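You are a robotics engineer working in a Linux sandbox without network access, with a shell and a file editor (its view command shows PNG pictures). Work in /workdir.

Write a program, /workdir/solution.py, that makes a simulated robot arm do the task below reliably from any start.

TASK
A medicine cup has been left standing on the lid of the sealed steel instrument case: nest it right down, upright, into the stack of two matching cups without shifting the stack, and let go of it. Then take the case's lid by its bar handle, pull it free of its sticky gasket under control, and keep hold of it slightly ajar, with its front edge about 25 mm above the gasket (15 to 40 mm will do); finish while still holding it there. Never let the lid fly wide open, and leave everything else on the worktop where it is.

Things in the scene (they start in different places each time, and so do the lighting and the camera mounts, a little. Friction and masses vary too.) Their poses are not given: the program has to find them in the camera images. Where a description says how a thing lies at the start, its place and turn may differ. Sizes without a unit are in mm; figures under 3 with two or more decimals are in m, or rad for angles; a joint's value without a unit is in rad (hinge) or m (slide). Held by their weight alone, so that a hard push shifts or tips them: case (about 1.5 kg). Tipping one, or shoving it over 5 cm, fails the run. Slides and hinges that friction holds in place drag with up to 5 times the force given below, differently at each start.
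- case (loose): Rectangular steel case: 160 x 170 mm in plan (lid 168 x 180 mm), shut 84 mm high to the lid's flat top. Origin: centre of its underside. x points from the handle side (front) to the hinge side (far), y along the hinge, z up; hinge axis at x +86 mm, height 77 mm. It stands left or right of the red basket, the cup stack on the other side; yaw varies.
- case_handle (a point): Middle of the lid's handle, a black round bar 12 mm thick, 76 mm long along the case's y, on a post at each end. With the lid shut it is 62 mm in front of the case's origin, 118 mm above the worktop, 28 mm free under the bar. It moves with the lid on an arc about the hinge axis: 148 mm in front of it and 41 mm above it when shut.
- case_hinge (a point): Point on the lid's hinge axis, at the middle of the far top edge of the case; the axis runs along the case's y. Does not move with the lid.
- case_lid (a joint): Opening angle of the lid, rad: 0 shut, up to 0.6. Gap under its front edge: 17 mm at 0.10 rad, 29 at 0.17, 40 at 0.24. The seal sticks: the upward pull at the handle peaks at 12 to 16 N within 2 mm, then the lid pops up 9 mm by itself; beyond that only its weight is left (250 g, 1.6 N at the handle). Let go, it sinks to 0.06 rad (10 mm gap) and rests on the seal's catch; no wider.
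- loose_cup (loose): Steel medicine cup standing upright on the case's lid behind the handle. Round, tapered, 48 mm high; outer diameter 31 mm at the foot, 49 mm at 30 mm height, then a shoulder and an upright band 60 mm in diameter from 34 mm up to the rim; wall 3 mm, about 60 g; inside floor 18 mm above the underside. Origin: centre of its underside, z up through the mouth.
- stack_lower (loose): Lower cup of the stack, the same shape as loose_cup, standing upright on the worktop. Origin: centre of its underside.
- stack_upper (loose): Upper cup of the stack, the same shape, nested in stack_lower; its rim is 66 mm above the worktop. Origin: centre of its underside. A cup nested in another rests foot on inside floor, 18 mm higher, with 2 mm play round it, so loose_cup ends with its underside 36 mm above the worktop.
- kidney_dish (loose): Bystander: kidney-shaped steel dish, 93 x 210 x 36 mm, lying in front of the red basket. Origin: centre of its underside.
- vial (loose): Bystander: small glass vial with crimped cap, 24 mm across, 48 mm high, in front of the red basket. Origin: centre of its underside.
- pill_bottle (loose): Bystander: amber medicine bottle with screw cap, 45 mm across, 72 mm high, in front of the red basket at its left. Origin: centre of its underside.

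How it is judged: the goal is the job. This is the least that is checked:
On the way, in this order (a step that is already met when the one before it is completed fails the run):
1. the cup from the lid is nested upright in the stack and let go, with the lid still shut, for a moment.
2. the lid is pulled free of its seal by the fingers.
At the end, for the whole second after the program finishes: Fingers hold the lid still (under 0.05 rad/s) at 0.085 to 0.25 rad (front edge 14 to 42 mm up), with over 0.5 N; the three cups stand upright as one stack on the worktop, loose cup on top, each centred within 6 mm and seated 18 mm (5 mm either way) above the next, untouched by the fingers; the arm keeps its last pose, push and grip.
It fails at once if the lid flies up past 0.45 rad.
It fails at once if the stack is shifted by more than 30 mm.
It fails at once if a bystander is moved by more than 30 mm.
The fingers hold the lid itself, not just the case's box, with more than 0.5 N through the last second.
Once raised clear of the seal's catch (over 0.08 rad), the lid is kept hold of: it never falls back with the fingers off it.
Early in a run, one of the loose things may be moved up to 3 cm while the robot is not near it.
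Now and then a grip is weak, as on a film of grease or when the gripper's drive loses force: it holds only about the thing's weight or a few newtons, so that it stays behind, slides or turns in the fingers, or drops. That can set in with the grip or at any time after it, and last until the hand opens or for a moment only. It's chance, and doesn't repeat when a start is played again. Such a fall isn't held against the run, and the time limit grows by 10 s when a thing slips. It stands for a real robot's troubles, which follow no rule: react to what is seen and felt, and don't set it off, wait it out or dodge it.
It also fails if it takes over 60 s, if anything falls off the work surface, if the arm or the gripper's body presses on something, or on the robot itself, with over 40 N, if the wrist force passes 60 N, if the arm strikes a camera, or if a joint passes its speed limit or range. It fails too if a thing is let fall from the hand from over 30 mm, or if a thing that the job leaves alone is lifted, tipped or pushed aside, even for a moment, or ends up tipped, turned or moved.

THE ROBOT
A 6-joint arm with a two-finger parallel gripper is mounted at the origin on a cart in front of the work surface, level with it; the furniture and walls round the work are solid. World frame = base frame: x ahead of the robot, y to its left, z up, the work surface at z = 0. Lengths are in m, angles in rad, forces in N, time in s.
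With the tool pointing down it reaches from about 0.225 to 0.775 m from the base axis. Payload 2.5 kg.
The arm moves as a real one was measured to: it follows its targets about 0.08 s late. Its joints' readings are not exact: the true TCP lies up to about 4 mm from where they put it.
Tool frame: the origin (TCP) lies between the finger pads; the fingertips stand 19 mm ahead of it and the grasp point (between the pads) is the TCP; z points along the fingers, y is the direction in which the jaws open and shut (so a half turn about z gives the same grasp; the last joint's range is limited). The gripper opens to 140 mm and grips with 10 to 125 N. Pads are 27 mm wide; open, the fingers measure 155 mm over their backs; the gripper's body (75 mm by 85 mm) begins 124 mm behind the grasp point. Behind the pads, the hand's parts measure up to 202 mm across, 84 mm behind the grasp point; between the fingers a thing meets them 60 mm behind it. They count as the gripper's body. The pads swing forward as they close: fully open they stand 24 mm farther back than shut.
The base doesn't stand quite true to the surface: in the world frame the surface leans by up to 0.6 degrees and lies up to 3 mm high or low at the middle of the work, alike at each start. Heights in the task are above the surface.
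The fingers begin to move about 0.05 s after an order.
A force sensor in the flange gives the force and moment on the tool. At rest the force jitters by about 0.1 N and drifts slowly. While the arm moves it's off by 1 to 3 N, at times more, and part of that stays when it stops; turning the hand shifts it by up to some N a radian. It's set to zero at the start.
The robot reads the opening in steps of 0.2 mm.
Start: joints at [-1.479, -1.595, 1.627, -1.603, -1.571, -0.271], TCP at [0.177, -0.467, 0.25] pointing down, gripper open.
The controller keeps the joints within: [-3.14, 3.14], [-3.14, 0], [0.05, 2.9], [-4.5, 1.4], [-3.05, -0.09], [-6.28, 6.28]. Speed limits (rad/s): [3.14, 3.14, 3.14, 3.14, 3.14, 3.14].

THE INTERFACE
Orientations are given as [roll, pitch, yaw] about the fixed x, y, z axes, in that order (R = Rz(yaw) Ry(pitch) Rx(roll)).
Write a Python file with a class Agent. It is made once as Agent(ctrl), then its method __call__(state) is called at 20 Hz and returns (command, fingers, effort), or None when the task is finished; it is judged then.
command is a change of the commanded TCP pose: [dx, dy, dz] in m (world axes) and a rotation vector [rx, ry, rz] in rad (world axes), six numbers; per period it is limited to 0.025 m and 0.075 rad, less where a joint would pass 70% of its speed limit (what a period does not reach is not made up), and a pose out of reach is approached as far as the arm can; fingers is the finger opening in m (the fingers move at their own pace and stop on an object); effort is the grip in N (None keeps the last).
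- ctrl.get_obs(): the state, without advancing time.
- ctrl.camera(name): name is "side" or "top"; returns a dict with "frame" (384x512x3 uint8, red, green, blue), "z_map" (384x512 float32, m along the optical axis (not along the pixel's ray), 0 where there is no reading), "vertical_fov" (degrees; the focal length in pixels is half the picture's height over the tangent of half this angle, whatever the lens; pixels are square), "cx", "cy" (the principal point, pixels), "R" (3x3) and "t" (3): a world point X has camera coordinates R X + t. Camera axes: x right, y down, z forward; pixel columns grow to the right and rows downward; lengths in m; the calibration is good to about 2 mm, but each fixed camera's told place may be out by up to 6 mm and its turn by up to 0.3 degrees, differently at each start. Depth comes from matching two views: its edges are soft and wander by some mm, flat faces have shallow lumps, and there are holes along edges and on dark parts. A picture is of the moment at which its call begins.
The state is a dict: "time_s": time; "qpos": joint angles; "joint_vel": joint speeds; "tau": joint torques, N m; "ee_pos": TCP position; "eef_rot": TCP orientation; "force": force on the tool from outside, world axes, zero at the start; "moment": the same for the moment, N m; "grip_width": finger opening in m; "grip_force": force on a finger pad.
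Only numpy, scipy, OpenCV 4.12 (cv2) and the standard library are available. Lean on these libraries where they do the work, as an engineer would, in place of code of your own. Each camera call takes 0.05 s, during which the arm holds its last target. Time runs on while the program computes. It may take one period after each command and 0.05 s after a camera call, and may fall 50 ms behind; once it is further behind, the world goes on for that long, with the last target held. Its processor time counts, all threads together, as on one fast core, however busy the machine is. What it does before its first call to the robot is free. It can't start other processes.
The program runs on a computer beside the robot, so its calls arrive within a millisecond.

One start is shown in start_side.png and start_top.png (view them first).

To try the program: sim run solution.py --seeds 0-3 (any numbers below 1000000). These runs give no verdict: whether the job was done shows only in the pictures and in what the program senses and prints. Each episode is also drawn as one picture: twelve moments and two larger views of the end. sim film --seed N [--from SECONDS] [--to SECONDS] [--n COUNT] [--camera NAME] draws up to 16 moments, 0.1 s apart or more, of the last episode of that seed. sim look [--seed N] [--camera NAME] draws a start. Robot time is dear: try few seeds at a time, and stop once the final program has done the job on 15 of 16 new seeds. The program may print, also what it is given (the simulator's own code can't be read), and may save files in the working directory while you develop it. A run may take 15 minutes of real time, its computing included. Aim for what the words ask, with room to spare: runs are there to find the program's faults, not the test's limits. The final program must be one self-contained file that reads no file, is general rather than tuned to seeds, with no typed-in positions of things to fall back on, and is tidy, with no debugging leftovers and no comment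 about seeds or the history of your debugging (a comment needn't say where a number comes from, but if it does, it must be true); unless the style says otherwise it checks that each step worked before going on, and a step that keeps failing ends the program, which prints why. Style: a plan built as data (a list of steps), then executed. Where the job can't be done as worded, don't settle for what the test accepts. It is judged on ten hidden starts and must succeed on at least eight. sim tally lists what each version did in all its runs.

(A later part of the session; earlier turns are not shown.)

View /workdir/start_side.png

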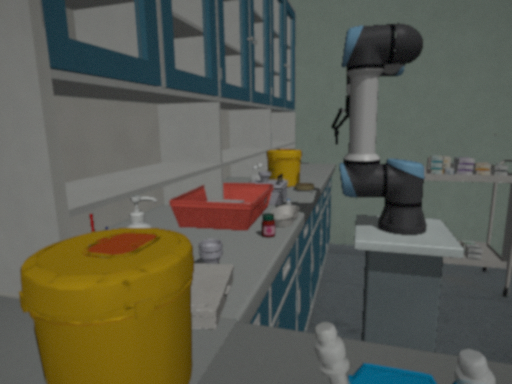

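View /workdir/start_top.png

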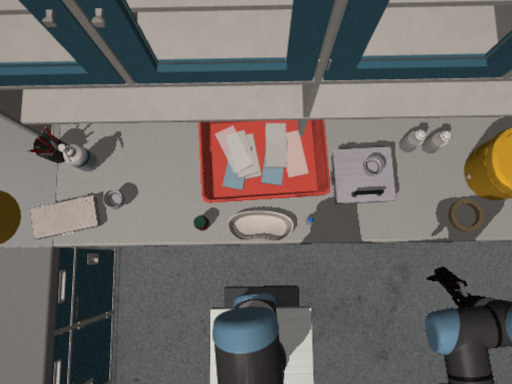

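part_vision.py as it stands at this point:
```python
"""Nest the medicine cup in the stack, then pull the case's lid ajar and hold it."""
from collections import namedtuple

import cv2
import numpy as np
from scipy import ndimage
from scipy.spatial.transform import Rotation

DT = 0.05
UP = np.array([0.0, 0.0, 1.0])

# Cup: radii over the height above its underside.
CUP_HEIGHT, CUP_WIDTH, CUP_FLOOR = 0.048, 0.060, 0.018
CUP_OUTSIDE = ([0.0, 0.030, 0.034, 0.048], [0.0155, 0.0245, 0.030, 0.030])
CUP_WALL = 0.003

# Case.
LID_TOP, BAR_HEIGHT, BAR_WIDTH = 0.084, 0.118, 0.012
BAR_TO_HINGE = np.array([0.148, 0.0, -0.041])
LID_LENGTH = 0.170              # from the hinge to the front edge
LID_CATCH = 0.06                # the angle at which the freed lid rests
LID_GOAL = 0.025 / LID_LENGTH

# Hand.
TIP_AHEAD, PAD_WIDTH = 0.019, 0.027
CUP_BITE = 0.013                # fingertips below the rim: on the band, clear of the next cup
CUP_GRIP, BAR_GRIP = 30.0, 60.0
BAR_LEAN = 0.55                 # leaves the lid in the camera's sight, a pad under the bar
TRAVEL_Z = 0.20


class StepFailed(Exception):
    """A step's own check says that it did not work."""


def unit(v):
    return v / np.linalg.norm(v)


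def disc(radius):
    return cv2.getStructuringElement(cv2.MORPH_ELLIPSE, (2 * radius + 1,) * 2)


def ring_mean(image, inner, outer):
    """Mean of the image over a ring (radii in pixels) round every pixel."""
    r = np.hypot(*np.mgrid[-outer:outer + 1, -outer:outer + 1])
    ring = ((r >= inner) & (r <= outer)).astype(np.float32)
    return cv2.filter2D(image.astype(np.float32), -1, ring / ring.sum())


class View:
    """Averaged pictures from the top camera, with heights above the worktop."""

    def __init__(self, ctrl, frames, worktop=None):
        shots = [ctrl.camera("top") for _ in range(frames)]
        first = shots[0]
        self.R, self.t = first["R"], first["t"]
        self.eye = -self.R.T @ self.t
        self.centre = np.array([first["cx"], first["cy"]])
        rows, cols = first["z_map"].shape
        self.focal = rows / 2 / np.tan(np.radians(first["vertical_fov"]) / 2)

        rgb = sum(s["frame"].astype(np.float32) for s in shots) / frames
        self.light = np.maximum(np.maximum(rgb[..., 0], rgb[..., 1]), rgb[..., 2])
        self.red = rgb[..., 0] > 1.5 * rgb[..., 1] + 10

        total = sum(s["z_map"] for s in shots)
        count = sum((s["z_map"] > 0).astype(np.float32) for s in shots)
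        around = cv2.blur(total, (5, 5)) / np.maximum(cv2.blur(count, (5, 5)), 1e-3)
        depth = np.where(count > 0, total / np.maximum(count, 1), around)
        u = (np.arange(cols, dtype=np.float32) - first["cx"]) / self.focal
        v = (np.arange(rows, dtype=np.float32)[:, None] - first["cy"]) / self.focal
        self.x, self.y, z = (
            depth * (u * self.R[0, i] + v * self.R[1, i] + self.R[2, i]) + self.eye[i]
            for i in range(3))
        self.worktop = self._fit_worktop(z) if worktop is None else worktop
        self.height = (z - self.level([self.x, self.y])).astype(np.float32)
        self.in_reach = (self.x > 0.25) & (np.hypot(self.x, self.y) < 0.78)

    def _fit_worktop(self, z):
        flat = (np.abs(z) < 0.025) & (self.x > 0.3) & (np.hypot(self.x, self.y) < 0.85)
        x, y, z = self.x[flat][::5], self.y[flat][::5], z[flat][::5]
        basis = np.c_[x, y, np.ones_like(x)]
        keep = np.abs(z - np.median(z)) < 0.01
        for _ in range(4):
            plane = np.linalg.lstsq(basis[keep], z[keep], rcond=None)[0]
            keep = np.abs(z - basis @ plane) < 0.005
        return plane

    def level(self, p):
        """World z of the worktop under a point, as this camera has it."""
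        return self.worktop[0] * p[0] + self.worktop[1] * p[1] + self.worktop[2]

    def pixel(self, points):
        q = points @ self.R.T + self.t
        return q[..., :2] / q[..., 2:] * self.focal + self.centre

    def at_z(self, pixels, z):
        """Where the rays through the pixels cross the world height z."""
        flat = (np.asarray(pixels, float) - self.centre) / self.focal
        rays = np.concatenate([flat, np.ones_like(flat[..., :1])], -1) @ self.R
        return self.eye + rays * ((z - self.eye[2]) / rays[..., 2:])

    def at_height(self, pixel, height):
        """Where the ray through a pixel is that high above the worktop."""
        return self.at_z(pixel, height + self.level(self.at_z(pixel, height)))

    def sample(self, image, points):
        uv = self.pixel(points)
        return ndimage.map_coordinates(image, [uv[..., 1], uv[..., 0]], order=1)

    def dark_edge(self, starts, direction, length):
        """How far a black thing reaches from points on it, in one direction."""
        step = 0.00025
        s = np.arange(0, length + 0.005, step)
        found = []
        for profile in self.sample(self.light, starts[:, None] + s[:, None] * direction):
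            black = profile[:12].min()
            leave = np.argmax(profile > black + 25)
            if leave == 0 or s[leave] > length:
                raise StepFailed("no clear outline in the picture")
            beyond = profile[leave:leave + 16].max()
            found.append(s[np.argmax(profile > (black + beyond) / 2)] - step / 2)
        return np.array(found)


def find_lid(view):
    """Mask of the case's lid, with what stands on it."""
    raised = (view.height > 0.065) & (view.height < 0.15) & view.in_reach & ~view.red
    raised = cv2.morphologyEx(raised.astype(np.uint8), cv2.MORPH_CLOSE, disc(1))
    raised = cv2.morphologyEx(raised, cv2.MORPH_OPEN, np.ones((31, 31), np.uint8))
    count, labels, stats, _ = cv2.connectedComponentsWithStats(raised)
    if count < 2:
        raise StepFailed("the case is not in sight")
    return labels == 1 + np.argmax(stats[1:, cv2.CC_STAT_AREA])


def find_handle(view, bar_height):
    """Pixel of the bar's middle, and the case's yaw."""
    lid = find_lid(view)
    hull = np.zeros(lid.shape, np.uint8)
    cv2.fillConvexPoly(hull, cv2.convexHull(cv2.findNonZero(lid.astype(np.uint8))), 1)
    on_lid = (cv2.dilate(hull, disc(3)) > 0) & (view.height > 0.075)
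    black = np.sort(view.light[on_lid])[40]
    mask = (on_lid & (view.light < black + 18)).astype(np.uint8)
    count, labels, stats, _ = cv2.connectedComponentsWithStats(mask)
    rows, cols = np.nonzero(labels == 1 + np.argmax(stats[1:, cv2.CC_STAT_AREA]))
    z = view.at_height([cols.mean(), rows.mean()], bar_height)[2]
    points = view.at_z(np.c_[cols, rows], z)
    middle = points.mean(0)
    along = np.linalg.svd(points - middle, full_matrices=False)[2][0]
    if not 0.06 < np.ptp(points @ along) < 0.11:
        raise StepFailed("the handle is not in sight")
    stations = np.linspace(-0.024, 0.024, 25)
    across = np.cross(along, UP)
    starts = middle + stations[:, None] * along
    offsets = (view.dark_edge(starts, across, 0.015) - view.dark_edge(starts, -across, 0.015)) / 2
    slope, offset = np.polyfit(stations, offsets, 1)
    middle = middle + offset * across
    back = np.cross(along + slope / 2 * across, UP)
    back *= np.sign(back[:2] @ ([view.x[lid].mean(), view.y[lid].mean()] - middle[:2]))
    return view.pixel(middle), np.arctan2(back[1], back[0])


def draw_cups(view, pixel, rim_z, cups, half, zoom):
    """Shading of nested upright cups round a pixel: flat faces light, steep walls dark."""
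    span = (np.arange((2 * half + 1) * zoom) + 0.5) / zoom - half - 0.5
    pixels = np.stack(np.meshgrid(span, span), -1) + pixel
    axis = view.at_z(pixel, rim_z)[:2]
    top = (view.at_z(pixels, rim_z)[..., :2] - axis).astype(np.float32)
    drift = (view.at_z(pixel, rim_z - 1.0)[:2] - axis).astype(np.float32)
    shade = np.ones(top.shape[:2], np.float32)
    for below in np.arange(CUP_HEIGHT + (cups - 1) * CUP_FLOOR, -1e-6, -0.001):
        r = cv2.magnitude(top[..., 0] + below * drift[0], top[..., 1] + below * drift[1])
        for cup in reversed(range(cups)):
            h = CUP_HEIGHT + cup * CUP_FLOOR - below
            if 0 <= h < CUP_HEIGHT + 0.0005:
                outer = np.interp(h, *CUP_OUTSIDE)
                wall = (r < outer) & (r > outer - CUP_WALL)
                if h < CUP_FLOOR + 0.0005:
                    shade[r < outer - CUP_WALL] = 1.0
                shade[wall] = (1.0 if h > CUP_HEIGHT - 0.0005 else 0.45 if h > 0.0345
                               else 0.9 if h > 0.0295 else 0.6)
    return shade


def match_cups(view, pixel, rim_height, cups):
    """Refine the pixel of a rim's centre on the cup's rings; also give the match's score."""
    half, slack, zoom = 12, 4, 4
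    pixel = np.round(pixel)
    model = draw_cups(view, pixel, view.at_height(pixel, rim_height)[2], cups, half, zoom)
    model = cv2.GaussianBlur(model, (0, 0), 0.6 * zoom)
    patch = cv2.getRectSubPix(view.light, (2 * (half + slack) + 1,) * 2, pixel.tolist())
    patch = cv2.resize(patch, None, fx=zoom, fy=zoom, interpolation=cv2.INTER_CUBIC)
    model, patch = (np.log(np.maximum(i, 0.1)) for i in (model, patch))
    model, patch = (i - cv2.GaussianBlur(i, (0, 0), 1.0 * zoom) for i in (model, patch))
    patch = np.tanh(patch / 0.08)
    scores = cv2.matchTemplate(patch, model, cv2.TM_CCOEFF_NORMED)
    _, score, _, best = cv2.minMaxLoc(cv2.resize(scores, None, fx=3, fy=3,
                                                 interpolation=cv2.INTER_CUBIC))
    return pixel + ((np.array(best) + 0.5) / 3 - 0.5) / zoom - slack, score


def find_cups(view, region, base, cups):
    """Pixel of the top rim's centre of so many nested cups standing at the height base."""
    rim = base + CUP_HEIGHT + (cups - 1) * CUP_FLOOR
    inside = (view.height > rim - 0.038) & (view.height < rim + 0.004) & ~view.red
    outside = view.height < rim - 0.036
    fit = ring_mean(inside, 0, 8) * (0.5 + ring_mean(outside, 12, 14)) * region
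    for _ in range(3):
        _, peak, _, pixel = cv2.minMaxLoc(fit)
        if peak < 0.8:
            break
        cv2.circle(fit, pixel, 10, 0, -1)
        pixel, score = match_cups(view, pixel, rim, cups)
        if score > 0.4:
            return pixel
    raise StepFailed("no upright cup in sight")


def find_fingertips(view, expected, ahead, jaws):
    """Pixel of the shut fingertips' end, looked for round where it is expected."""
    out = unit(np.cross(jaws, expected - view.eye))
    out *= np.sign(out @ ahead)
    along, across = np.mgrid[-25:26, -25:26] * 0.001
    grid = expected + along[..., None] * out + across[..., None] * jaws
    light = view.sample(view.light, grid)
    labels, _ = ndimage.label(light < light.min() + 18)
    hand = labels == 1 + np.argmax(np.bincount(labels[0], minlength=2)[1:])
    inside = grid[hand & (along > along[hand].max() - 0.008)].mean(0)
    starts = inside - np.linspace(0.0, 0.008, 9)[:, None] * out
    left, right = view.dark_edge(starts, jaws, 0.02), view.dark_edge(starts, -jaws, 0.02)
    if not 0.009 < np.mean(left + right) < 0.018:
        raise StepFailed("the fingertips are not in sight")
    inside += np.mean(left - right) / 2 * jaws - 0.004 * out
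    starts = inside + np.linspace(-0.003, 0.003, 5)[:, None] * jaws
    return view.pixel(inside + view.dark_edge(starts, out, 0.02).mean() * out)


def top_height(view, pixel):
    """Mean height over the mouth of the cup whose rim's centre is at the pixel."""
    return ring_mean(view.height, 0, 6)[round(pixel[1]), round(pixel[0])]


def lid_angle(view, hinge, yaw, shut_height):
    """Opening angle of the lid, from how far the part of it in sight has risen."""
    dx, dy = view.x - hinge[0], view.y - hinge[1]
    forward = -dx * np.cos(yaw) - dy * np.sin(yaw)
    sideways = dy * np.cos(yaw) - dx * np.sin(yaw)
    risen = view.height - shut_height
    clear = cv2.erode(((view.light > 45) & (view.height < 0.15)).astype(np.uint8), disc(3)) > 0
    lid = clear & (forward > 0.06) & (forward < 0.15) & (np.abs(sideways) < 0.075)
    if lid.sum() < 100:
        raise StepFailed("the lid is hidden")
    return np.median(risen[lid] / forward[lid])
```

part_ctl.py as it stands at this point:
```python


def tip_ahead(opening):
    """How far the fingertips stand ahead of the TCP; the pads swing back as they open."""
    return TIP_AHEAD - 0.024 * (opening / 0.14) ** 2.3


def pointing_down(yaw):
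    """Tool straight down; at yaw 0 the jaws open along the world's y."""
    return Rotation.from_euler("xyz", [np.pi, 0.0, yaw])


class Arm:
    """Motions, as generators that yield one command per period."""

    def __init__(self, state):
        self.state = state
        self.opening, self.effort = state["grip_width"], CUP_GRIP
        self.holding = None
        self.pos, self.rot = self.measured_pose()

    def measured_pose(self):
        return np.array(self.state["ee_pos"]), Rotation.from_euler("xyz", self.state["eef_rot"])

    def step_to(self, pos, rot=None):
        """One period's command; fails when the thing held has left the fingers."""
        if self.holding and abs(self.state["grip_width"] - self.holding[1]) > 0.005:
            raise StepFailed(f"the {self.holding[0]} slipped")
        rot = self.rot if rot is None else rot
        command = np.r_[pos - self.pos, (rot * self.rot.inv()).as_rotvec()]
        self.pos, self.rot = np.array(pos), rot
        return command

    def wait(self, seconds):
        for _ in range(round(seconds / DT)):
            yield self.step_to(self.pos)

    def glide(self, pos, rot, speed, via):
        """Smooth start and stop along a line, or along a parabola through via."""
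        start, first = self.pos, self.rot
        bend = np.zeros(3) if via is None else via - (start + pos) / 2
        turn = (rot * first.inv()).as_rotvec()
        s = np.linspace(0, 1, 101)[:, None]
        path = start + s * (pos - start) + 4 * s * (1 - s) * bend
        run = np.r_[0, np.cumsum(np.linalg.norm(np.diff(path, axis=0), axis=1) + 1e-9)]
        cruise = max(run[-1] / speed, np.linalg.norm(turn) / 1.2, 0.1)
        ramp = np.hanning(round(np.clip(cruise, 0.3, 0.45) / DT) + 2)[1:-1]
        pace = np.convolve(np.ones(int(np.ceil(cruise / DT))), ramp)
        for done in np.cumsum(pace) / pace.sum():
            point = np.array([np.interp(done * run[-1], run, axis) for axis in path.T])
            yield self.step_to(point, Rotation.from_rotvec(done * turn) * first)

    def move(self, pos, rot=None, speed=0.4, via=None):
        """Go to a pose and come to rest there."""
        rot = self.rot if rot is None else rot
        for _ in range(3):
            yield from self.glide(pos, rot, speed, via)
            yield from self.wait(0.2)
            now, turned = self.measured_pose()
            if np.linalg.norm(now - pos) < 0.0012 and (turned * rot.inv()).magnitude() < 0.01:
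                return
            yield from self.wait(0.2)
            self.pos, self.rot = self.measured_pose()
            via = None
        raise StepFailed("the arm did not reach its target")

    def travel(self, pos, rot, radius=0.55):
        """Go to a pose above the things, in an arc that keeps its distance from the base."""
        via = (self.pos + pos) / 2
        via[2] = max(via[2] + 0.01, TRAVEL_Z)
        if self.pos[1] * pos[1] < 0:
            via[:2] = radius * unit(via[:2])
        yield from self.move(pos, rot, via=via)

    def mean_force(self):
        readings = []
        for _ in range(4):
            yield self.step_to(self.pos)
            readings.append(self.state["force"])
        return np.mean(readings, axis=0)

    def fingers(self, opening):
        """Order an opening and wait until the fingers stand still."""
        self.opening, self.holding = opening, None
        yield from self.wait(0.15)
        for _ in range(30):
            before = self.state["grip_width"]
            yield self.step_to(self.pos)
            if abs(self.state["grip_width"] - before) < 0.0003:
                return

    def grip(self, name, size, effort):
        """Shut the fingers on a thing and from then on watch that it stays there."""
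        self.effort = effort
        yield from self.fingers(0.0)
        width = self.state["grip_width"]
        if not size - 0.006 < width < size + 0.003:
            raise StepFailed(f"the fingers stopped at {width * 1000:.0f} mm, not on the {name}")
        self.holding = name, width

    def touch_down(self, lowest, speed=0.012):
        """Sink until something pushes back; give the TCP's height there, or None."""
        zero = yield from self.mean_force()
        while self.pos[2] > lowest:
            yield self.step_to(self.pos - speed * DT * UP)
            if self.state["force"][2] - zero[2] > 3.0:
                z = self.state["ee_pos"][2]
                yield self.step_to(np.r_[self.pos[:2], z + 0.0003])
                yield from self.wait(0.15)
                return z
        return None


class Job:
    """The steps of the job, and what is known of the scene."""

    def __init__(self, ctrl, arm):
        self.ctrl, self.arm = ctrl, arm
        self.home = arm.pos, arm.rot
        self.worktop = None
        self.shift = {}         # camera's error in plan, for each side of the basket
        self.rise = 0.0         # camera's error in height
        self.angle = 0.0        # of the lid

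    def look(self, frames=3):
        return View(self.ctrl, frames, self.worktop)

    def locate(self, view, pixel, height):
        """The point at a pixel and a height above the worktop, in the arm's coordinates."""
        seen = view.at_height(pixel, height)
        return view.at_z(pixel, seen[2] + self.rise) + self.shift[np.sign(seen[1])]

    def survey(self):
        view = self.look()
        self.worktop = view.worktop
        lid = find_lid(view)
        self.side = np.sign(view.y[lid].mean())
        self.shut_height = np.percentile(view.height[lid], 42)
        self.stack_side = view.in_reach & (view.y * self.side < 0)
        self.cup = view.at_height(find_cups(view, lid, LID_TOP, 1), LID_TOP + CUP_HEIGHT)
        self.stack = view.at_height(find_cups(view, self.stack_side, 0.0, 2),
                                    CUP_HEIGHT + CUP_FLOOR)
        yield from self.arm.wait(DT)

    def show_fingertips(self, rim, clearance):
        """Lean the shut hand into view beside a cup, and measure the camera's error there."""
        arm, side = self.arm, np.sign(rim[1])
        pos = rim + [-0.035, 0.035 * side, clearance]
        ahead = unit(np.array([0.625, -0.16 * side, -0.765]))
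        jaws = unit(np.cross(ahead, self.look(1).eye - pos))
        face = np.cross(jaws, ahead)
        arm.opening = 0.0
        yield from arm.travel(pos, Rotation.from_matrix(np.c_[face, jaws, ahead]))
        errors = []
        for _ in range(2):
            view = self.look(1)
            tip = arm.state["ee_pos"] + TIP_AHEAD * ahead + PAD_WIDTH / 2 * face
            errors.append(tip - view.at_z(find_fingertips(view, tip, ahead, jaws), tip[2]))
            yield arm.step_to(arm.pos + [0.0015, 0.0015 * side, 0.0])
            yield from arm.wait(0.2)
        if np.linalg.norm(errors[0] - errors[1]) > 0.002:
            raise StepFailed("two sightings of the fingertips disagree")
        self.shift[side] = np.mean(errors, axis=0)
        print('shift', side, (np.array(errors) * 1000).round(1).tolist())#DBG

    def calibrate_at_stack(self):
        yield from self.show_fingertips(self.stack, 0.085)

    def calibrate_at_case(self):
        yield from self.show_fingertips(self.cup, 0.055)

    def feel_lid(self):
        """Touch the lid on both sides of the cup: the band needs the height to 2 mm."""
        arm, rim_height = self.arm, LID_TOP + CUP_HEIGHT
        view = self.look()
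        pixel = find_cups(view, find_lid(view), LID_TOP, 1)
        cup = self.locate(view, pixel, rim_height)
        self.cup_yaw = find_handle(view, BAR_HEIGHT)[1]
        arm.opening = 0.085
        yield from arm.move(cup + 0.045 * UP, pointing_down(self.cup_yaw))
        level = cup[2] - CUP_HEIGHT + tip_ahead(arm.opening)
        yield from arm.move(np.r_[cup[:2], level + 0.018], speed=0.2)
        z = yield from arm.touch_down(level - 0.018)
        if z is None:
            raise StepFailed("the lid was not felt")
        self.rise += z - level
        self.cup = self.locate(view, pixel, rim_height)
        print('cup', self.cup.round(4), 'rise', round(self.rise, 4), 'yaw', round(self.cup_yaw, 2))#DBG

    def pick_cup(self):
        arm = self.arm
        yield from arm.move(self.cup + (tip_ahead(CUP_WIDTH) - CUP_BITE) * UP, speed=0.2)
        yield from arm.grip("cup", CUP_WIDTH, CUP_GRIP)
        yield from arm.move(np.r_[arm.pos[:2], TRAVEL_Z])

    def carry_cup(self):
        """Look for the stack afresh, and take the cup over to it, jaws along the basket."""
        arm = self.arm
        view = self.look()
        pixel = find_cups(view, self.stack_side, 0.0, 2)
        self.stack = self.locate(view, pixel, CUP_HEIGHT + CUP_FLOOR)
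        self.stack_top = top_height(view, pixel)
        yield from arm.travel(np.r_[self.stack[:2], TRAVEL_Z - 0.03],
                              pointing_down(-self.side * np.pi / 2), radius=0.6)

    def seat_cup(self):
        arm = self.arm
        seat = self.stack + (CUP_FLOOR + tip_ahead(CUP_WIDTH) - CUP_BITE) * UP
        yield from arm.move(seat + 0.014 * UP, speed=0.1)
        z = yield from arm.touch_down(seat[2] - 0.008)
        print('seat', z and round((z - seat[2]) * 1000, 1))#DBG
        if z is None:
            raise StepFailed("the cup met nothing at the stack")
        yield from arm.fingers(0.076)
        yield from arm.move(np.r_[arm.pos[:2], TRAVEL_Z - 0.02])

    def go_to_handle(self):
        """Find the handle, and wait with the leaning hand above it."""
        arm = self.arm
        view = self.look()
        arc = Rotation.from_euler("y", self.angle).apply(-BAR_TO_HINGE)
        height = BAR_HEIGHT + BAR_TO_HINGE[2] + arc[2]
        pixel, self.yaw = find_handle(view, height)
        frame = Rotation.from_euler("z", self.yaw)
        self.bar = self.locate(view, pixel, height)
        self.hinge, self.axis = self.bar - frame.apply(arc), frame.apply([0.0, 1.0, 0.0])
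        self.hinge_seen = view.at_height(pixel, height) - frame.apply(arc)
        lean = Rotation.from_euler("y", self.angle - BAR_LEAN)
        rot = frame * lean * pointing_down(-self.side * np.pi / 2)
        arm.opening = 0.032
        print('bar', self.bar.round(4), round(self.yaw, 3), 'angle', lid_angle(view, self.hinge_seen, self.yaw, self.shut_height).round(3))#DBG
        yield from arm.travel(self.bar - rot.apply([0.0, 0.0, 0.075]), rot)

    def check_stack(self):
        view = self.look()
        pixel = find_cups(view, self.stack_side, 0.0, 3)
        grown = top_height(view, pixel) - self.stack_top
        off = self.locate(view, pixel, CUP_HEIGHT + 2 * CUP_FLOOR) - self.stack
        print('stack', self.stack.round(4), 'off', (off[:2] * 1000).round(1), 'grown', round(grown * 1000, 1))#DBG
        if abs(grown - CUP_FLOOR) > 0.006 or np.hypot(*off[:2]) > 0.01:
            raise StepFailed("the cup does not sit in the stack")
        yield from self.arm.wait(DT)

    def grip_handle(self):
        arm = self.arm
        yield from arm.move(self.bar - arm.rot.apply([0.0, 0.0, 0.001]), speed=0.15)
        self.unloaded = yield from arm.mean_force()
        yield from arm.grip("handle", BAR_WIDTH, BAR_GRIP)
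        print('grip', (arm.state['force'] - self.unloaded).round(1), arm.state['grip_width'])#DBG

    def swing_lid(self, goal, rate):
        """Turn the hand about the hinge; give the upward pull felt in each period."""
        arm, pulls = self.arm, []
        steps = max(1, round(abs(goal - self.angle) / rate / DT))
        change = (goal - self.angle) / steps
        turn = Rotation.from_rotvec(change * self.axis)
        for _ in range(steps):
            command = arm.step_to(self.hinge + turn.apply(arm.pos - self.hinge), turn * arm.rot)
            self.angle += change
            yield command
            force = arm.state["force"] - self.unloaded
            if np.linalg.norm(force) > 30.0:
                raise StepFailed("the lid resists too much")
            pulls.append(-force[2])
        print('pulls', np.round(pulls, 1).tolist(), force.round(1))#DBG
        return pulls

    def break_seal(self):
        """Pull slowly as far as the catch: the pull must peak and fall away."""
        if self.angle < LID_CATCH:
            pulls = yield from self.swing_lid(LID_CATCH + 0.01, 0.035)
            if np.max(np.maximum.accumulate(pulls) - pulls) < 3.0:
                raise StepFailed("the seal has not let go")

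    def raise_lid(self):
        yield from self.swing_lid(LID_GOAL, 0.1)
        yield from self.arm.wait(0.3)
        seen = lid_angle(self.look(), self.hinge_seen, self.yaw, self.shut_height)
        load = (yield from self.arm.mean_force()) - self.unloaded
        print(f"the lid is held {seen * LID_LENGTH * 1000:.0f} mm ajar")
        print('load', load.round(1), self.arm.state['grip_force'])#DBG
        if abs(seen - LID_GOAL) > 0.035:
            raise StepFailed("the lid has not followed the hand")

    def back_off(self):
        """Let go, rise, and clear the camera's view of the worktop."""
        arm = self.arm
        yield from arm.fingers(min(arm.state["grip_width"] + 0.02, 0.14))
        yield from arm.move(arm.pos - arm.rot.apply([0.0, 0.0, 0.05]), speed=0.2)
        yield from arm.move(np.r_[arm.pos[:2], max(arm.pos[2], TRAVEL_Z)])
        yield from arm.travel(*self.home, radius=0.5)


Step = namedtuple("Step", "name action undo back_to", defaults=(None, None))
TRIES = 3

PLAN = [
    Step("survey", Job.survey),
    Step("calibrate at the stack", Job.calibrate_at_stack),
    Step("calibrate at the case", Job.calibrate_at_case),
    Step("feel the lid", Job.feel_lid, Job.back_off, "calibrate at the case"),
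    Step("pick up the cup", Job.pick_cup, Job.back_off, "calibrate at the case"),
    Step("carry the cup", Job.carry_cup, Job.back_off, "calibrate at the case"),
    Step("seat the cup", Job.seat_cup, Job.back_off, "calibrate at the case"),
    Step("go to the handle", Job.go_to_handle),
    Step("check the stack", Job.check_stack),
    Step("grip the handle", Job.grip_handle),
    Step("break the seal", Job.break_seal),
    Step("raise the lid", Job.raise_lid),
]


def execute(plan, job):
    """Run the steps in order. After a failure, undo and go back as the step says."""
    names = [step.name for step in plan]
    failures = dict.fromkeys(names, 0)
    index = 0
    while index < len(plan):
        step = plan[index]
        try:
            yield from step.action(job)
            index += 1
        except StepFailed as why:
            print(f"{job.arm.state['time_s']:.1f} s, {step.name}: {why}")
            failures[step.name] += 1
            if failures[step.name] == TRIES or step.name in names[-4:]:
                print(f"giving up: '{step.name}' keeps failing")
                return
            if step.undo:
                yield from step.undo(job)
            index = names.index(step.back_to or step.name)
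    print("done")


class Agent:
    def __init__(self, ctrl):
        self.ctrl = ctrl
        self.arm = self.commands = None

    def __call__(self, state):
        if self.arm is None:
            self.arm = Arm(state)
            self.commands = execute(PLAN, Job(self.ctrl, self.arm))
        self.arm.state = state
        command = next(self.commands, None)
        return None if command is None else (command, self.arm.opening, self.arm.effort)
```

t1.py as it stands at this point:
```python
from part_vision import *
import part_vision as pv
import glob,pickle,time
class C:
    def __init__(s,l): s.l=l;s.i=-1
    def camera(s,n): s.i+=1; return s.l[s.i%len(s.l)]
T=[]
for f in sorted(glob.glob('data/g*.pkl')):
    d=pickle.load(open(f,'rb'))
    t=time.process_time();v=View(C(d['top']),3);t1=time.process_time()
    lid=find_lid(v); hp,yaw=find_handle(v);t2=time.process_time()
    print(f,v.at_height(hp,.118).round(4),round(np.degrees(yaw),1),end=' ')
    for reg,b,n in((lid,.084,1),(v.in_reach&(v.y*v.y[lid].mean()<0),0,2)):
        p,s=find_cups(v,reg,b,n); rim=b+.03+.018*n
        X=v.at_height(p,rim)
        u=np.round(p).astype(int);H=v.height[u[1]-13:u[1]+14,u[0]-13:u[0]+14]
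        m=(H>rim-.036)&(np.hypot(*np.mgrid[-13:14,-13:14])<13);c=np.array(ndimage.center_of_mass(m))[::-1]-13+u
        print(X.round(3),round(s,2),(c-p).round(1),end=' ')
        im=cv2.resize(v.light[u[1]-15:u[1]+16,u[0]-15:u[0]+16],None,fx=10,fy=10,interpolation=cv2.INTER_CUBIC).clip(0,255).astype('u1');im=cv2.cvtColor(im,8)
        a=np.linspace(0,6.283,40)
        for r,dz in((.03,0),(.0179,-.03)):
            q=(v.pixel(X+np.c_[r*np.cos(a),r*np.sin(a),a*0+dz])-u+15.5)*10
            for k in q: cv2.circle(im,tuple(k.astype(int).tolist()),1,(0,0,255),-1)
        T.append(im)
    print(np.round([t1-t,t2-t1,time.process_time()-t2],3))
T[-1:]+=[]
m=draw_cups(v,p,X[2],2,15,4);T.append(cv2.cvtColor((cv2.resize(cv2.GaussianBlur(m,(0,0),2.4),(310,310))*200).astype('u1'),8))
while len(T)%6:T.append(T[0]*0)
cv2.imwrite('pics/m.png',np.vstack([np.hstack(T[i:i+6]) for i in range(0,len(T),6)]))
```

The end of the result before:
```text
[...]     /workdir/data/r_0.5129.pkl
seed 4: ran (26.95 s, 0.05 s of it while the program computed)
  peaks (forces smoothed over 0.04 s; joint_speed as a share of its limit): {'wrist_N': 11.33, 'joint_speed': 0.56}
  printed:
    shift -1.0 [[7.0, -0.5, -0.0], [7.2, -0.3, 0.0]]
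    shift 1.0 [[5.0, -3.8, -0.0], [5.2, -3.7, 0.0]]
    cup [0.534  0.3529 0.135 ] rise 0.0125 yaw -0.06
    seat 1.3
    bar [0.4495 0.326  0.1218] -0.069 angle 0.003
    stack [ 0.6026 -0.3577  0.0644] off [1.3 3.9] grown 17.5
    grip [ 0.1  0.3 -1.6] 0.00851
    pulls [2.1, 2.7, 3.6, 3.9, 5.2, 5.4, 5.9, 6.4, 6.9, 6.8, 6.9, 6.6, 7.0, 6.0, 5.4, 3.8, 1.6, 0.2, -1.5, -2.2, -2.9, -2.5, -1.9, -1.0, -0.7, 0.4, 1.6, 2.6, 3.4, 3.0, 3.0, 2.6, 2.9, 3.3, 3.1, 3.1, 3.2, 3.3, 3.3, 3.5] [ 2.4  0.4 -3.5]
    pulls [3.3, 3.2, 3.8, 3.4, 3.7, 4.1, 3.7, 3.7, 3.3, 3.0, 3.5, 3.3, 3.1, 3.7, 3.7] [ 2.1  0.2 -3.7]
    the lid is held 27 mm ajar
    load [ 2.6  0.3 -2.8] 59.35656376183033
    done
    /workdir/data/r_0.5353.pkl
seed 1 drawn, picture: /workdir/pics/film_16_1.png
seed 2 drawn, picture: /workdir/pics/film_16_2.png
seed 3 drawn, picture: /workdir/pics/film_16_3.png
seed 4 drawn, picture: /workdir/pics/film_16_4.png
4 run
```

```bash
cd /workdir; python3 - <<'E'
import re
s=open('part_vision.py').read()
a=s.index('def draw_cups'); b=s.index('def find_fingertips')
s=s[:a]+'''@lru_cache
def cup_surface(spacing):
    """Points and normals all over a cup, measured from the centre of its rim."""
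    points, normals = [], []
    for start, end in zip(CUP_PROFILE, CUP_PROFILE[1:]):
        dr, dh = unit(end - start)
        for r, h in np.linspace(start, end, int(np.linalg.norm(end - start) / spacing) + 2):
            turn = np.linspace(0, 2 * np.pi, int(2 * np.pi * r / spacing) + 2)
            out = np.c_[np.cos(turn), np.sin(turn), 0 * turn]
            points.append(r * out + (h - CUP_HEIGHT) * UP)
            normals.append(dh * out - dr * UP)
    return np.vstack(points), np.vstack(normals)


def draw_cups(view, rim, axis, cups, half, zoom):
    """Shading and height of nested cups in a patch round the pixel of their top rim's centre."""
    points, normals = cup_surface(0.0018 / zoom)
    turn = Rotation.align_vectors(axis, UP)[0].as_matrix()
    points, normals = points @ turn.T, normals @ turn.T
    facing = normals @ (view.eye - rim) > 0
    shading = np.tile(0.45 + 0.55 * np.maximum(normals[facing, 2], 0), cups)
    lowest = points[:, 2].min() - (cups - 1) * CUP_FLOOR * axis[2]
    points = np.vstack([points[facing] - i * CUP_FLOOR * axis for i in range(cups)])
    size = (2 * half + 1) * zoom
    cells = (view.pixel(rim + points) - view.pixel(rim) + half + 0.5) * zoom
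    order = np.argsort(points[:, 2])
    cols, rows = np.clip(cells[order].astype(int), 0, size - 1).T
    shade, height = np.ones((size, size), np.float32), np.zeros((size, size), np.float32)
    shade[rows, cols], height[rows, cols] = shading[order], points[order, 2] - lowest
    return shade, height, -lowest


def cut_out(image, pixel, half, zoom):
    patch = cv2.getRectSubPix(image, (2 * half + 1,) * 2, np.asarray(pixel, float).tolist())
    return cv2.resize(patch, None, fx=zoom, fy=zoom, interpolation=cv2.INTER_CUBIC)


def match_lines(patch, shade, zoom):
    """Correlate the fine detail alone, so that shadows and lighting count for little."""
    model = cv2.GaussianBlur(shade, (0, 0), 0.6 * zoom)
    model, patch = (np.log(np.maximum(i, 0.1)) for i in (model, patch))
    model, patch = (i - cv2.GaussianBlur(i, (0, 0), zoom) for i in (model, patch))
    return cv2.matchTemplate(np.tanh(patch / 0.08), model, cv2.TM_CCOEFF_NORMED)


def find_cups(view, region, base, cups):
    """Pixel of the top rim's centre of so many upright nested cups standing at a height."""
    rim = base + CUP_HEIGHT + (cups - 1) * CUP_FLOOR
    inside = (view.height > rim - 0.038) & (view.height < rim + 0.004) & ~view.red
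    outside = view.height < rim - 0.036
    fit = ring_mean(inside, 0, 8) * (0.5 + ring_mean(outside, 12, 14)) * region
    half, slack, zoom = 14, 4, 4
    for _ in range(3):
        _, peak, _, pixel = cv2.minMaxLoc(fit)
        if peak < 0.8:
            break
        cv2.circle(fit, pixel, 10, 0, -1)
        shade = draw_cups(view, view.at_height(pixel, rim), UP, cups, half, zoom)[0]
        shade = shade[2 * zoom:-2 * zoom, 2 * zoom:-2 * zoom]
        scores = match_lines(cut_out(view.light, pixel, half - 2 + slack, zoom), shade, zoom)
        scores = cv2.resize(scores, None, fx=3, fy=3, interpolation=cv2.INTER_CUBIC)
        _, score, _, best = cv2.minMaxLoc(scores)
        if score > 0.45:
            return pixel + ((np.array(best) + 0.5) / 3 - 0.5) / zoom - slack
    raise StepFailed("no upright cup in sight" if cups == 1 else f"no stack of {cups} in sight")


def find_fallen_cup(view, ground, region):
    """Rim pixel, rim height and axis of a cup that lies anyhow on the height map ground."""
    extra = np.clip(view.height - ground, 0, 0.08) * (region & ~view.red)
    extra = extra.astype(np.float32)
    _, peak, _, pixel = cv2.minMaxLoc(ring_mean(np.minimum(extra, 0.03), 0, 8))
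    if peak < 0.014:
        raise StepFailed("the cup is nowhere in sight")
    base = np.median(cut_out(ground, pixel, 5, 1))
    axes = [UP, -UP] + [
        np.array([np.cos(a) * np.cos(tilt), np.sin(a) * np.cos(tilt), np.sin(tilt)])
        for tilt, count in ((CUP_LYING, 24), (1.0, 8)) for a in np.arange(count) * 2 * np.pi / count]
    half, slack, zoom = 19, 11, 2
    light, extra = (cut_out(i, pixel, half + slack, zoom) for i in (view.light, extra))
    found = []
    for axis in axes:
        shade, height, rim = draw_cups(view, view.at_height(pixel, base + 0.03), axis, 1, half, zoom)
        height = cv2.GaussianBlur(height, (0, 0), 1.8 * zoom)
        scores = match_lines(light, shade, zoom)
        scores += 2 * cv2.matchTemplate(extra, height, cv2.TM_CCOEFF_NORMED)
        _, score, _, best = cv2.minMaxLoc(scores)
        found.append((score, pixel + np.array(best) / zoom - slack, base + rim, axis))
    print('fallen', [(round(f[0], 2), f[3].round(2).tolist()) for f in sorted(found, key=lambda f: -f[0])[:4]], base)#DBG
    return max(found, key=lambda pose: pose[0])[1:]


'''+s[b:]
s=s.replace('''# Cup: radii over the height above its underside.
CUP_HEIGHT, CUP_WIDTH, CUP_FLOOR = 0.048, 0.060, 0.018
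CUP_OUTSIDE = ([0.0, 0.030, 0.034, 0.048], [0.0155, 0.0245, 0.030, 0.030])
CUP_WALL = 0.003
''','''# Cup. The profile is (radius, height), up the outside and down the inside.
CUP_HEIGHT, CUP_WIDTH, CUP_FLOOR = 0.048, 0.060, 0.018
CUP_PROFILE = 0.001 * np.array([(0, 0), (15.5, 0), (24.5, 30), (30, 34), (30, 48),
                                (27, 48), (27, 34), (21.5, 30), (17.9, 18), (0, 18)])
CUP_LYING = 0.40                # slope of its axis when it lies on foot and band
''').replace("from collections import namedtuple\n","from collections import namedtuple\nfrom functools import lru_cache\n")
s=s.replace('''TIP_AHEAD, PAD_WIDTH = 0.019, 0.027
''','''TIP_AHEAD, PAD_WIDTH = 0.019, 0.027
TIP_LOOKS_SHORT = 0.002         # the fingertips' outline ends this far inside the pads' corner
''').replace('''    return view.pixel(inside + view.dark_edge(starts, out, 0.02).mean() * out)''','''    reach = view.dark_edge(starts, out, 0.02).mean() + TIP_LOOKS_SHORT
    return view.pixel(inside + reach * out)''')
open('part_vision.py','w').write(s)

s=open('part_ctl.py').read()
s=s.replace('''        self.cup_yaw = find_handle(view, BAR_HEIGHT)[1]
''','').replace('pointing_down(self.cup_yaw)','pointing_down(self.yaw)').replace("round(self.cup_yaw, 2)","round(self.yaw, 2)")
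s=s.replace('''        self.shut_height =''','''        self.yaw = find_handle(view, BAR_HEIGHT)[1]
        self.ground = view.height
        self.shut_height =''')
s=s.replace('''        self.angle = 0.0        # of the lid
''','''        self.cup_is = "on the lid"
        self.hinge_seen = None
        self.angle = 0.0        # of the lid
''')
s=s.replace('''        view = self.look()
        arc =''','''        view = self.look()
        if self.hinge_seen is not None:
            seen = lid_angle(view, self.hinge_seen, self.yaw, self.shut_height)
            self.angle = LID_CATCH if seen > LID_CATCH / 2 else 0.0
        self.freed = self.angle > 0
        arc =''')
s=s.replace('''        self.stack_top = top_height(view, pixel)
''','''        self.stack_top = top_height(view, pixel)
        self.ground = np.where(self.stack_side & (view.height < 0.15), view.height, self.ground)
''')
s=s.replace('''        self.stack = view.at_height(find_cups(view, self.stack_side, 0.0, 2),
                                    CUP_HEIGHT + CUP_FLOOR)
''','''        pixel = find_cups(view, self.stack_side, 0.0, 2)
        self.stack = view.at_height(pixel, CUP_HEIGHT + CUP_FLOOR)
        self.stack_top = top_height(view, pixel)
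''')
a=s.index('    def check_stack'); b=s.index('    def grip_handle')
s=s[:a]+'''    def is_nested(self, view):
        """Is the stack one cup higher than it was, with a level rim on top?"""
        try:
            pixel = find_cups(view, self.stack_side, 0.0, 3)
        except StepFailed:
            return False
        grown = top_height(view, pixel) - self.stack_top
        off = self.locate(view, pixel, CUP_HEIGHT + 2 * CUP_FLOOR) - self.stack
        print('stack', self.stack.round(4), 'off', (off[:2] * 1000).round(1), 'grown', round(grown * 1000, 1))#DBG
        return abs(grown - CUP_FLOOR) < 0.006

    def check_stack(self):
        if not self.is_nested(self.look()):
            raise StepFailed("the cup does not sit in the stack")
        self.cup_is = "nested"
        yield from self.arm.wait(DT)

'''+s[b:]
s=s.replace('''            pulls.append(-force[2])
''','''            pulls.append(-force[2])
            if change < 0 and force[2] > 5.0:
                break
''').replace('''            if np.linalg.norm(force) > 30.0:''','''            if change > 0 and np.linalg.norm(force) > 30.0:''')
s=s.replace('''        if self.angle < LID_CATCH:
            pulls = yield from self.swing_lid(LID_CATCH + 0.01, 0.035)
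            if np.max(np.maximum.accumulate(pulls) - pulls) < 3.0:
                raise StepFailed("the seal has not let go")
''','''        pulls = yield from self.swing_lid(LID_CATCH + 0.005, 0.035)
        if np.max(np.maximum.accumulate(pulls) - pulls) < 3.5:
            raise StepFailed("the seal has not let go")
        self.freed = True
''')
s=s.replace('''        if abs(seen - LID_GOAL) > 0.035:
''','''        if abs(seen - LID_GOAL) > 0.035:
            self.angle = seen
''')
a=s.index('    def back_off'); b=s.index('class Agent')
s=s[:a]+'''    def let_go_of_handle(self):
        """Lower the lid on to its catch or its seal, let go, and draw back out of the view."""
        arm = self.arm
        arm.holding = None
        rest = LID_CATCH if self.freed else 0.0
        if arm.state["grip_width"] > BAR_WIDTH / 3 and self.angle > rest:
            yield from self.swing_lid(rest, 0.08)
        yield from arm.fingers(0.032)
        yield from arm.move(arm.pos - arm.rot.apply([0.0, 0.0, 0.06]), speed=0.2)
        yield from arm.move(arm.pos + Rotation.from_euler("z", self.yaw).apply([-0.05, 0.0, 0.03]))

    def back_off(self):
        """Set down what is still held, rise, and clear the camera's view of the worktop."""
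        arm = self.arm
        arm.holding = None
        yield from arm.wait(0.2)
        arm.pos, arm.rot = arm.measured_pose()
        if arm.state["grip_width"] > CUP_WIDTH / 2 and arm.state["grip_force"] > 1.0:
            yield from arm.touch_down(0.02, speed=0.025)
        yield from arm.fingers(min(arm.state["grip_width"] + 0.02, 0.1))
        yield from arm.move(np.r_[arm.pos[:2], max(arm.pos[2], TRAVEL_Z)])
        yield from arm.travel(*self.home, radius=0.5)

    def find_lost_cup(self):
        view = self.look()
        if self.is_nested(view):
            self.cup_is = "nested"
            return
        lid = find_lid(view)
        ground = np.where(lid, np.minimum(view.height, self.shut_height), self.ground)
        pixel, height, axis = find_fallen_cup(view, ground, view.in_reach & (view.height < 0.16))
        self.fallen = self.locate(view, pixel, height) - 0.007 * axis, axis
        print('fallen at', self.fallen)#DBG
        if axis[2] < 0:
            raise StepFailed("the cup lies mouth down, and the hand cannot turn it over")
        on_lid = axis[2] == 1 and abs(height - LID_TOP - CUP_HEIGHT) < 0.01
        self.cup_is = "on the lid" if on_lid else "fallen"
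        if on_lid:
            self.cup = self.fallen[0] + 0.007 * UP
        yield from self.arm.wait(DT)

    def pick_fallen_cup(self):
        """Grip it from above across its band, the tool's x towards its mouth."""
        arm = self.arm
        band, axis = self.fallen
        outward = np.arctan2(band[1], band[0])
        yaw = np.arctan2(axis[1], axis[0]) if axis[2] < 1 else np.sign(band[1]) * np.pi / 2
        above = np.r_[band[:2], TRAVEL_Z]
        arm.opening = 0.082
        yield from arm.travel(above, pointing_down(outward))
        yield from arm.move(above, pointing_down(yaw))
        depth = band[2] + tip_ahead(CUP_WIDTH) - 0.011
        yield from arm.move(np.r_[band[:2], max(depth + 0.045, 0.12)])
        yield from arm.touch_down(depth, speed=0.04)
        yield from arm.grip("cup", CUP_WIDTH, CUP_GRIP)
        yield from arm.move(above)
        yield from arm.move(above, pointing_down(outward))

    def stand_cup_on_lid(self):
        """Lean the hand until the cup is upright, and set it down where it first stood."""
        arm = self.arm
        lean = Rotation.from_euler("y", -np.arccos(self.fallen[1][2]))
        outward = Rotation.from_euler("z", np.arctan2(self.cup[1], self.cup[0]))
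        rot = outward * lean * pointing_down(0.0)
        pos = self.cup - 0.007 * UP - rot.apply([0.0, 0.0, tip_ahead(CUP_WIDTH) - 0.011])
        yield from arm.travel(pos + 0.07 * UP, rot, radius=0.6)
        yield from arm.move(pos + 0.022 * UP, speed=0.2)
        if (yield from arm.touch_down(pos[2] - 0.02, speed=0.015)) is None:
            raise StepFailed("the cup did not meet the lid")
        yield from arm.fingers(0.085)
        yield from arm.move(pos + 0.07 * UP)
        self.cup_is = "on the lid"


def always(job):
    return True


def cup_on_lid(job):
    return job.cup_is == "on the lid"


def cup_fallen(job):
    return job.cup_is == "fallen"


def lid_sealed(job):
    return not job.freed


# A step runs if `when` holds. If it fails, the steps from `back_to` on are run again.
Step = namedtuple("Step", "name action when back_to", defaults=(always, None))
TRIES = 3

PLAN = [
    Step("survey", Job.survey),
    Step("calibrate at the stack", Job.calibrate_at_stack),
    Step("calibrate at the case", Job.calibrate_at_case, cup_on_lid),
    Step("feel the lid", Job.feel_lid, cup_on_lid, "back off"),
    Step("pick up the cup", Job.pick_cup, cup_on_lid, "back off"),
    Step("carry the cup", Job.carry_cup, cup_on_lid, "back off"),
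    Step("seat the cup", Job.seat_cup, cup_on_lid, "back off"),
    Step("go to the handle", Job.go_to_handle),
    Step("check the stack", Job.check_stack, cup_on_lid, "back off"),
    Step("grip the handle", Job.grip_handle, always, "let go of the handle"),
    Step("break the seal", Job.break_seal, lid_sealed, "let go of the handle"),
    Step("raise the lid", Job.raise_lid, always, "let go of the handle"),
]


def starting_at(name, steps):
    return steps[[step.name for step in steps].index(name):]


RECOVERIES = {
    "back off": [
        Step("back off", Job.back_off),
        Step("find the cup", Job.find_lost_cup),
        Step("pick up the fallen cup", Job.pick_fallen_cup, cup_fallen, "back off"),
        Step("stand the cup on the lid", Job.stand_cup_on_lid, cup_fallen, "back off"),
    ] + starting_at("calibrate at the case", PLAN),
    "let go of the handle": [
        Step("let go of the handle", Job.let_go_of_handle),
    ] + starting_at("go to the handle", PLAN),
}


def execute(plan, job):
    """Run the steps in order; a step that keeps failing ends the program."""
    steps, failures = list(plan), Counter()
    while steps:
        step = steps[0]
        try:
            if step.when(job):
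                yield from step.action(job)
            steps.pop(0)
        except StepFailed as why:
            print(f"{job.arm.state['time_s']:.1f} s, {step.name}: {why}")
            failures[step.name] += 1
            if failures[step.name] == TRIES:
                print(f"giving up: '{step.name}' failed {TRIES} times")
                return
            if step.back_to:
                steps = list(RECOVERIES[step.back_to])
    print("done")


'''+s[b:]
open('part_ctl.py','w').write(s)
E
sed -i 's/^from collections import namedtuple/from collections import Counter, namedtuple/' part_vision.py
sed -i 's/p,s=find_cups(v,reg,b,n)/p=find_cups(v,reg,b,n);s=0/; s/find_handle(v)/find_handle(v,.118)/; /^m=draw_cups/d; s/X.round(3)/X.round(4)/' t1.py; python3 t1.py
cat > inj_drop.py <<'E'

# test only: open the fingers for a moment part-way through the first carry
_Logged = Agent
class Agent(_Logged):
    fired = None
    def __call__(s, st):
        r = super().__call__(st)
        if r is None: return r
        a = s.arm
        if s.fired is None and a.holding and a.holding[0] == 'cup':
            if not hasattr(s, 'y0'): s.y0 = a.pos[1]
            if abs(a.pos[1] - s.y0) > DROP_AT: s.fired = st['time_s']; print('INJECT', a.pos)
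        if s.fired is not None and st['time_s'] < s.fired + 0.12:
            return r[0], 0.064, r[2]
        return r
E
mk(){ (cat part_vision.py part_ctl.py dev_tail.py; echo "DROP_AT=$1"; cat inj_drop.py) > devd.py; }; mk 0.25; sim run devd.py --seeds 2
```

```text
data/g00.pkl [0.5069 0.3409 0.1219] -19.5 [0.5773 0.3366 0.1353] 0 [-0.2 -0.3] [ 0.4875 -0.2964  0.0666] 0 [-1.   0.1] [0.024 0.012 0.149]
data/g01.pkl [ 0.3937 -0.3395  0.1152] 14.3 [ 0.4788 -0.3362  0.1288] 0 [-0.  -0.2] [0.5672 0.2477 0.0672] 0 [0.2 0.2] [0.045 0.017 0.12 ]
data/g02.pkl [0.4073 0.3308 0.1219] -8.8 [0.4877 0.3193 0.1353] 0 [-0.3  0.3] [ 0.5989 -0.3352  0.0642] 0 [-0.8  0.5] [0.037 0.017 0.15 ]
data/g03.pkl [ 0.4459 -0.3861  0.1242] 4.9 [ 0.5239 -0.3691  0.1375] 0 [-0.8  0.5] [0.528  0.2458 0.0719] 0 [ 0.3 -0.2] [0.032 0.016 0.144]
data/g04.pkl [0.4456 0.3332 0.1092] -4.0 [0.531  0.3605 0.1225] 0 [-0.3 -0.6] [ 0.598  -0.3609  0.0519] 0 [-1.   0.8] [0.033 0.021 0.145]
data/g05.pkl [ 0.4061 -0.3561  0.1128] -0.9 [ 0.4938 -0.3384  0.1262] 0 [-1.3 -0.2] [0.49   0.4332 0.0641] 0 [0.5 0.4] [0.028 0.02  0.15 ]
data/g06.pkl [0.4041 0.2983 0.13  ] 5.4 [0.4877 0.3301 0.1437] 0 [ 0.8 -0.1] [ 0.5457 -0.3024  0.0765] 0 [-1.2  0.7] [0.038 0.02  0.145]
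data/g07.pkl [ 0.4457 -0.3283  0.1271] -10.8 [ 0.5204 -0.3438  0.1409] 0 [-0.5 -1.1] [0.4459 0.2334 0.0783] 0 [0.3 0. ] [0.032 0.016 0.142]
data/g08.pkl [0.3978 0.3188 0.1249] 13.1 [0.4625 0.3571 0.1386] 0 [ 0.6 -0.1] [ 0.4911 -0.3355  0.0687] 0 [-1.5 -0.5] [0.031 0.02  0.145]
data/g09.pkl [ 0.4011 -0.3882  0.1253] 3.6 [ 0.4831 -0.3584  0.1389] 0 [-0.6 -0.2] [0.5704 0.3932 0.0756] 0 [1.  0.4] [0.033 0.02  0.146]
seed 2: ran (55.82 s, 0.27 s of it while the program computed)
  peaks (forces smoothed over 0.04 s; joint_speed as a share of its limit): {'wrist_N': 12.71, 'joint_speed': 0.7}
  printed:
    shift -1.0 [[-7.7, 1.1, 0.0], [-7.6, 0.9, 0.0]]
    shift 1.0 [[-6.1, -5.3, 0.0], [-6.1, -5.2, 0.0]]
    cup [0.4811 0.3144 0.1351] rise -0.0002 yaw -0.15
    INJECT [0.585363   0.05762172 0.20250217]
    13.3 s, carry the cup: the cup slipped
    fallen [(1.96, [0.46, -0.8, 0.39]), (1.87, [0.65, 0.65, 0.39]), (1.82, [0.24, -0.89, 0.39]), (1.82, [0.46, 0.8, 0.39])] 0.0066570793
    fallen at (array([ 0.63092837, -0.02417535,  0.03677986]), array([ 0.4605305 , -0.79766222,  0.38941834]))
    shift 1.0 [[-5.9, -5.3, -0.0], [-5.8, -5.4, 0.0]]
    cup [0.4864 0.3148 0.135 ] rise -0.0002 yaw -0.15
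    seat 2.0
    bar [0.4015 0.3258 0.1216] -0.154 angle -0.002
    stack [ 0.5914 -0.3342  0.064 ] off [0.4 2.4] grown 16.0
    grip [-1.   0.1  2.1] 0.00851
    pulls [-1.4, 1.5, 2.0, 1.8, 2.6, 3.1, 3.4, 4.3, 4.6, 4.7, 4.9, 5.8, 6.0, 6.1, 5.9, 5.3, 4.3, 3.4, 2.2, 0.5, -0.8, -2.0, -2.7, -2.9, -2.6, -2.2, -1.8, -1.1, -0.3, 0.7, 2.0, 2.5, 2.6, 2.5, 2.5, 2.7, 2.5] [ 1.4  0.2 -2.5]
    pulls [3.0, 3.4, 2.6, 2.9, 2.5, 3.2, 3.1, 2.9, 3.4, 3.5, 4.0, 4.1, 3.4, 2.9, 2.9, 3.1] [ 2.7  1.1 -3.1]
    the lid is held 25 mm ajar
    load [ 2.7  0.5 -2.6] 58.73974062502384
    done
    /workdir/data/r_0.5163.pkl
seed 2 drawn, picture: /workdir/pics/film_17_2.png
1 run
```

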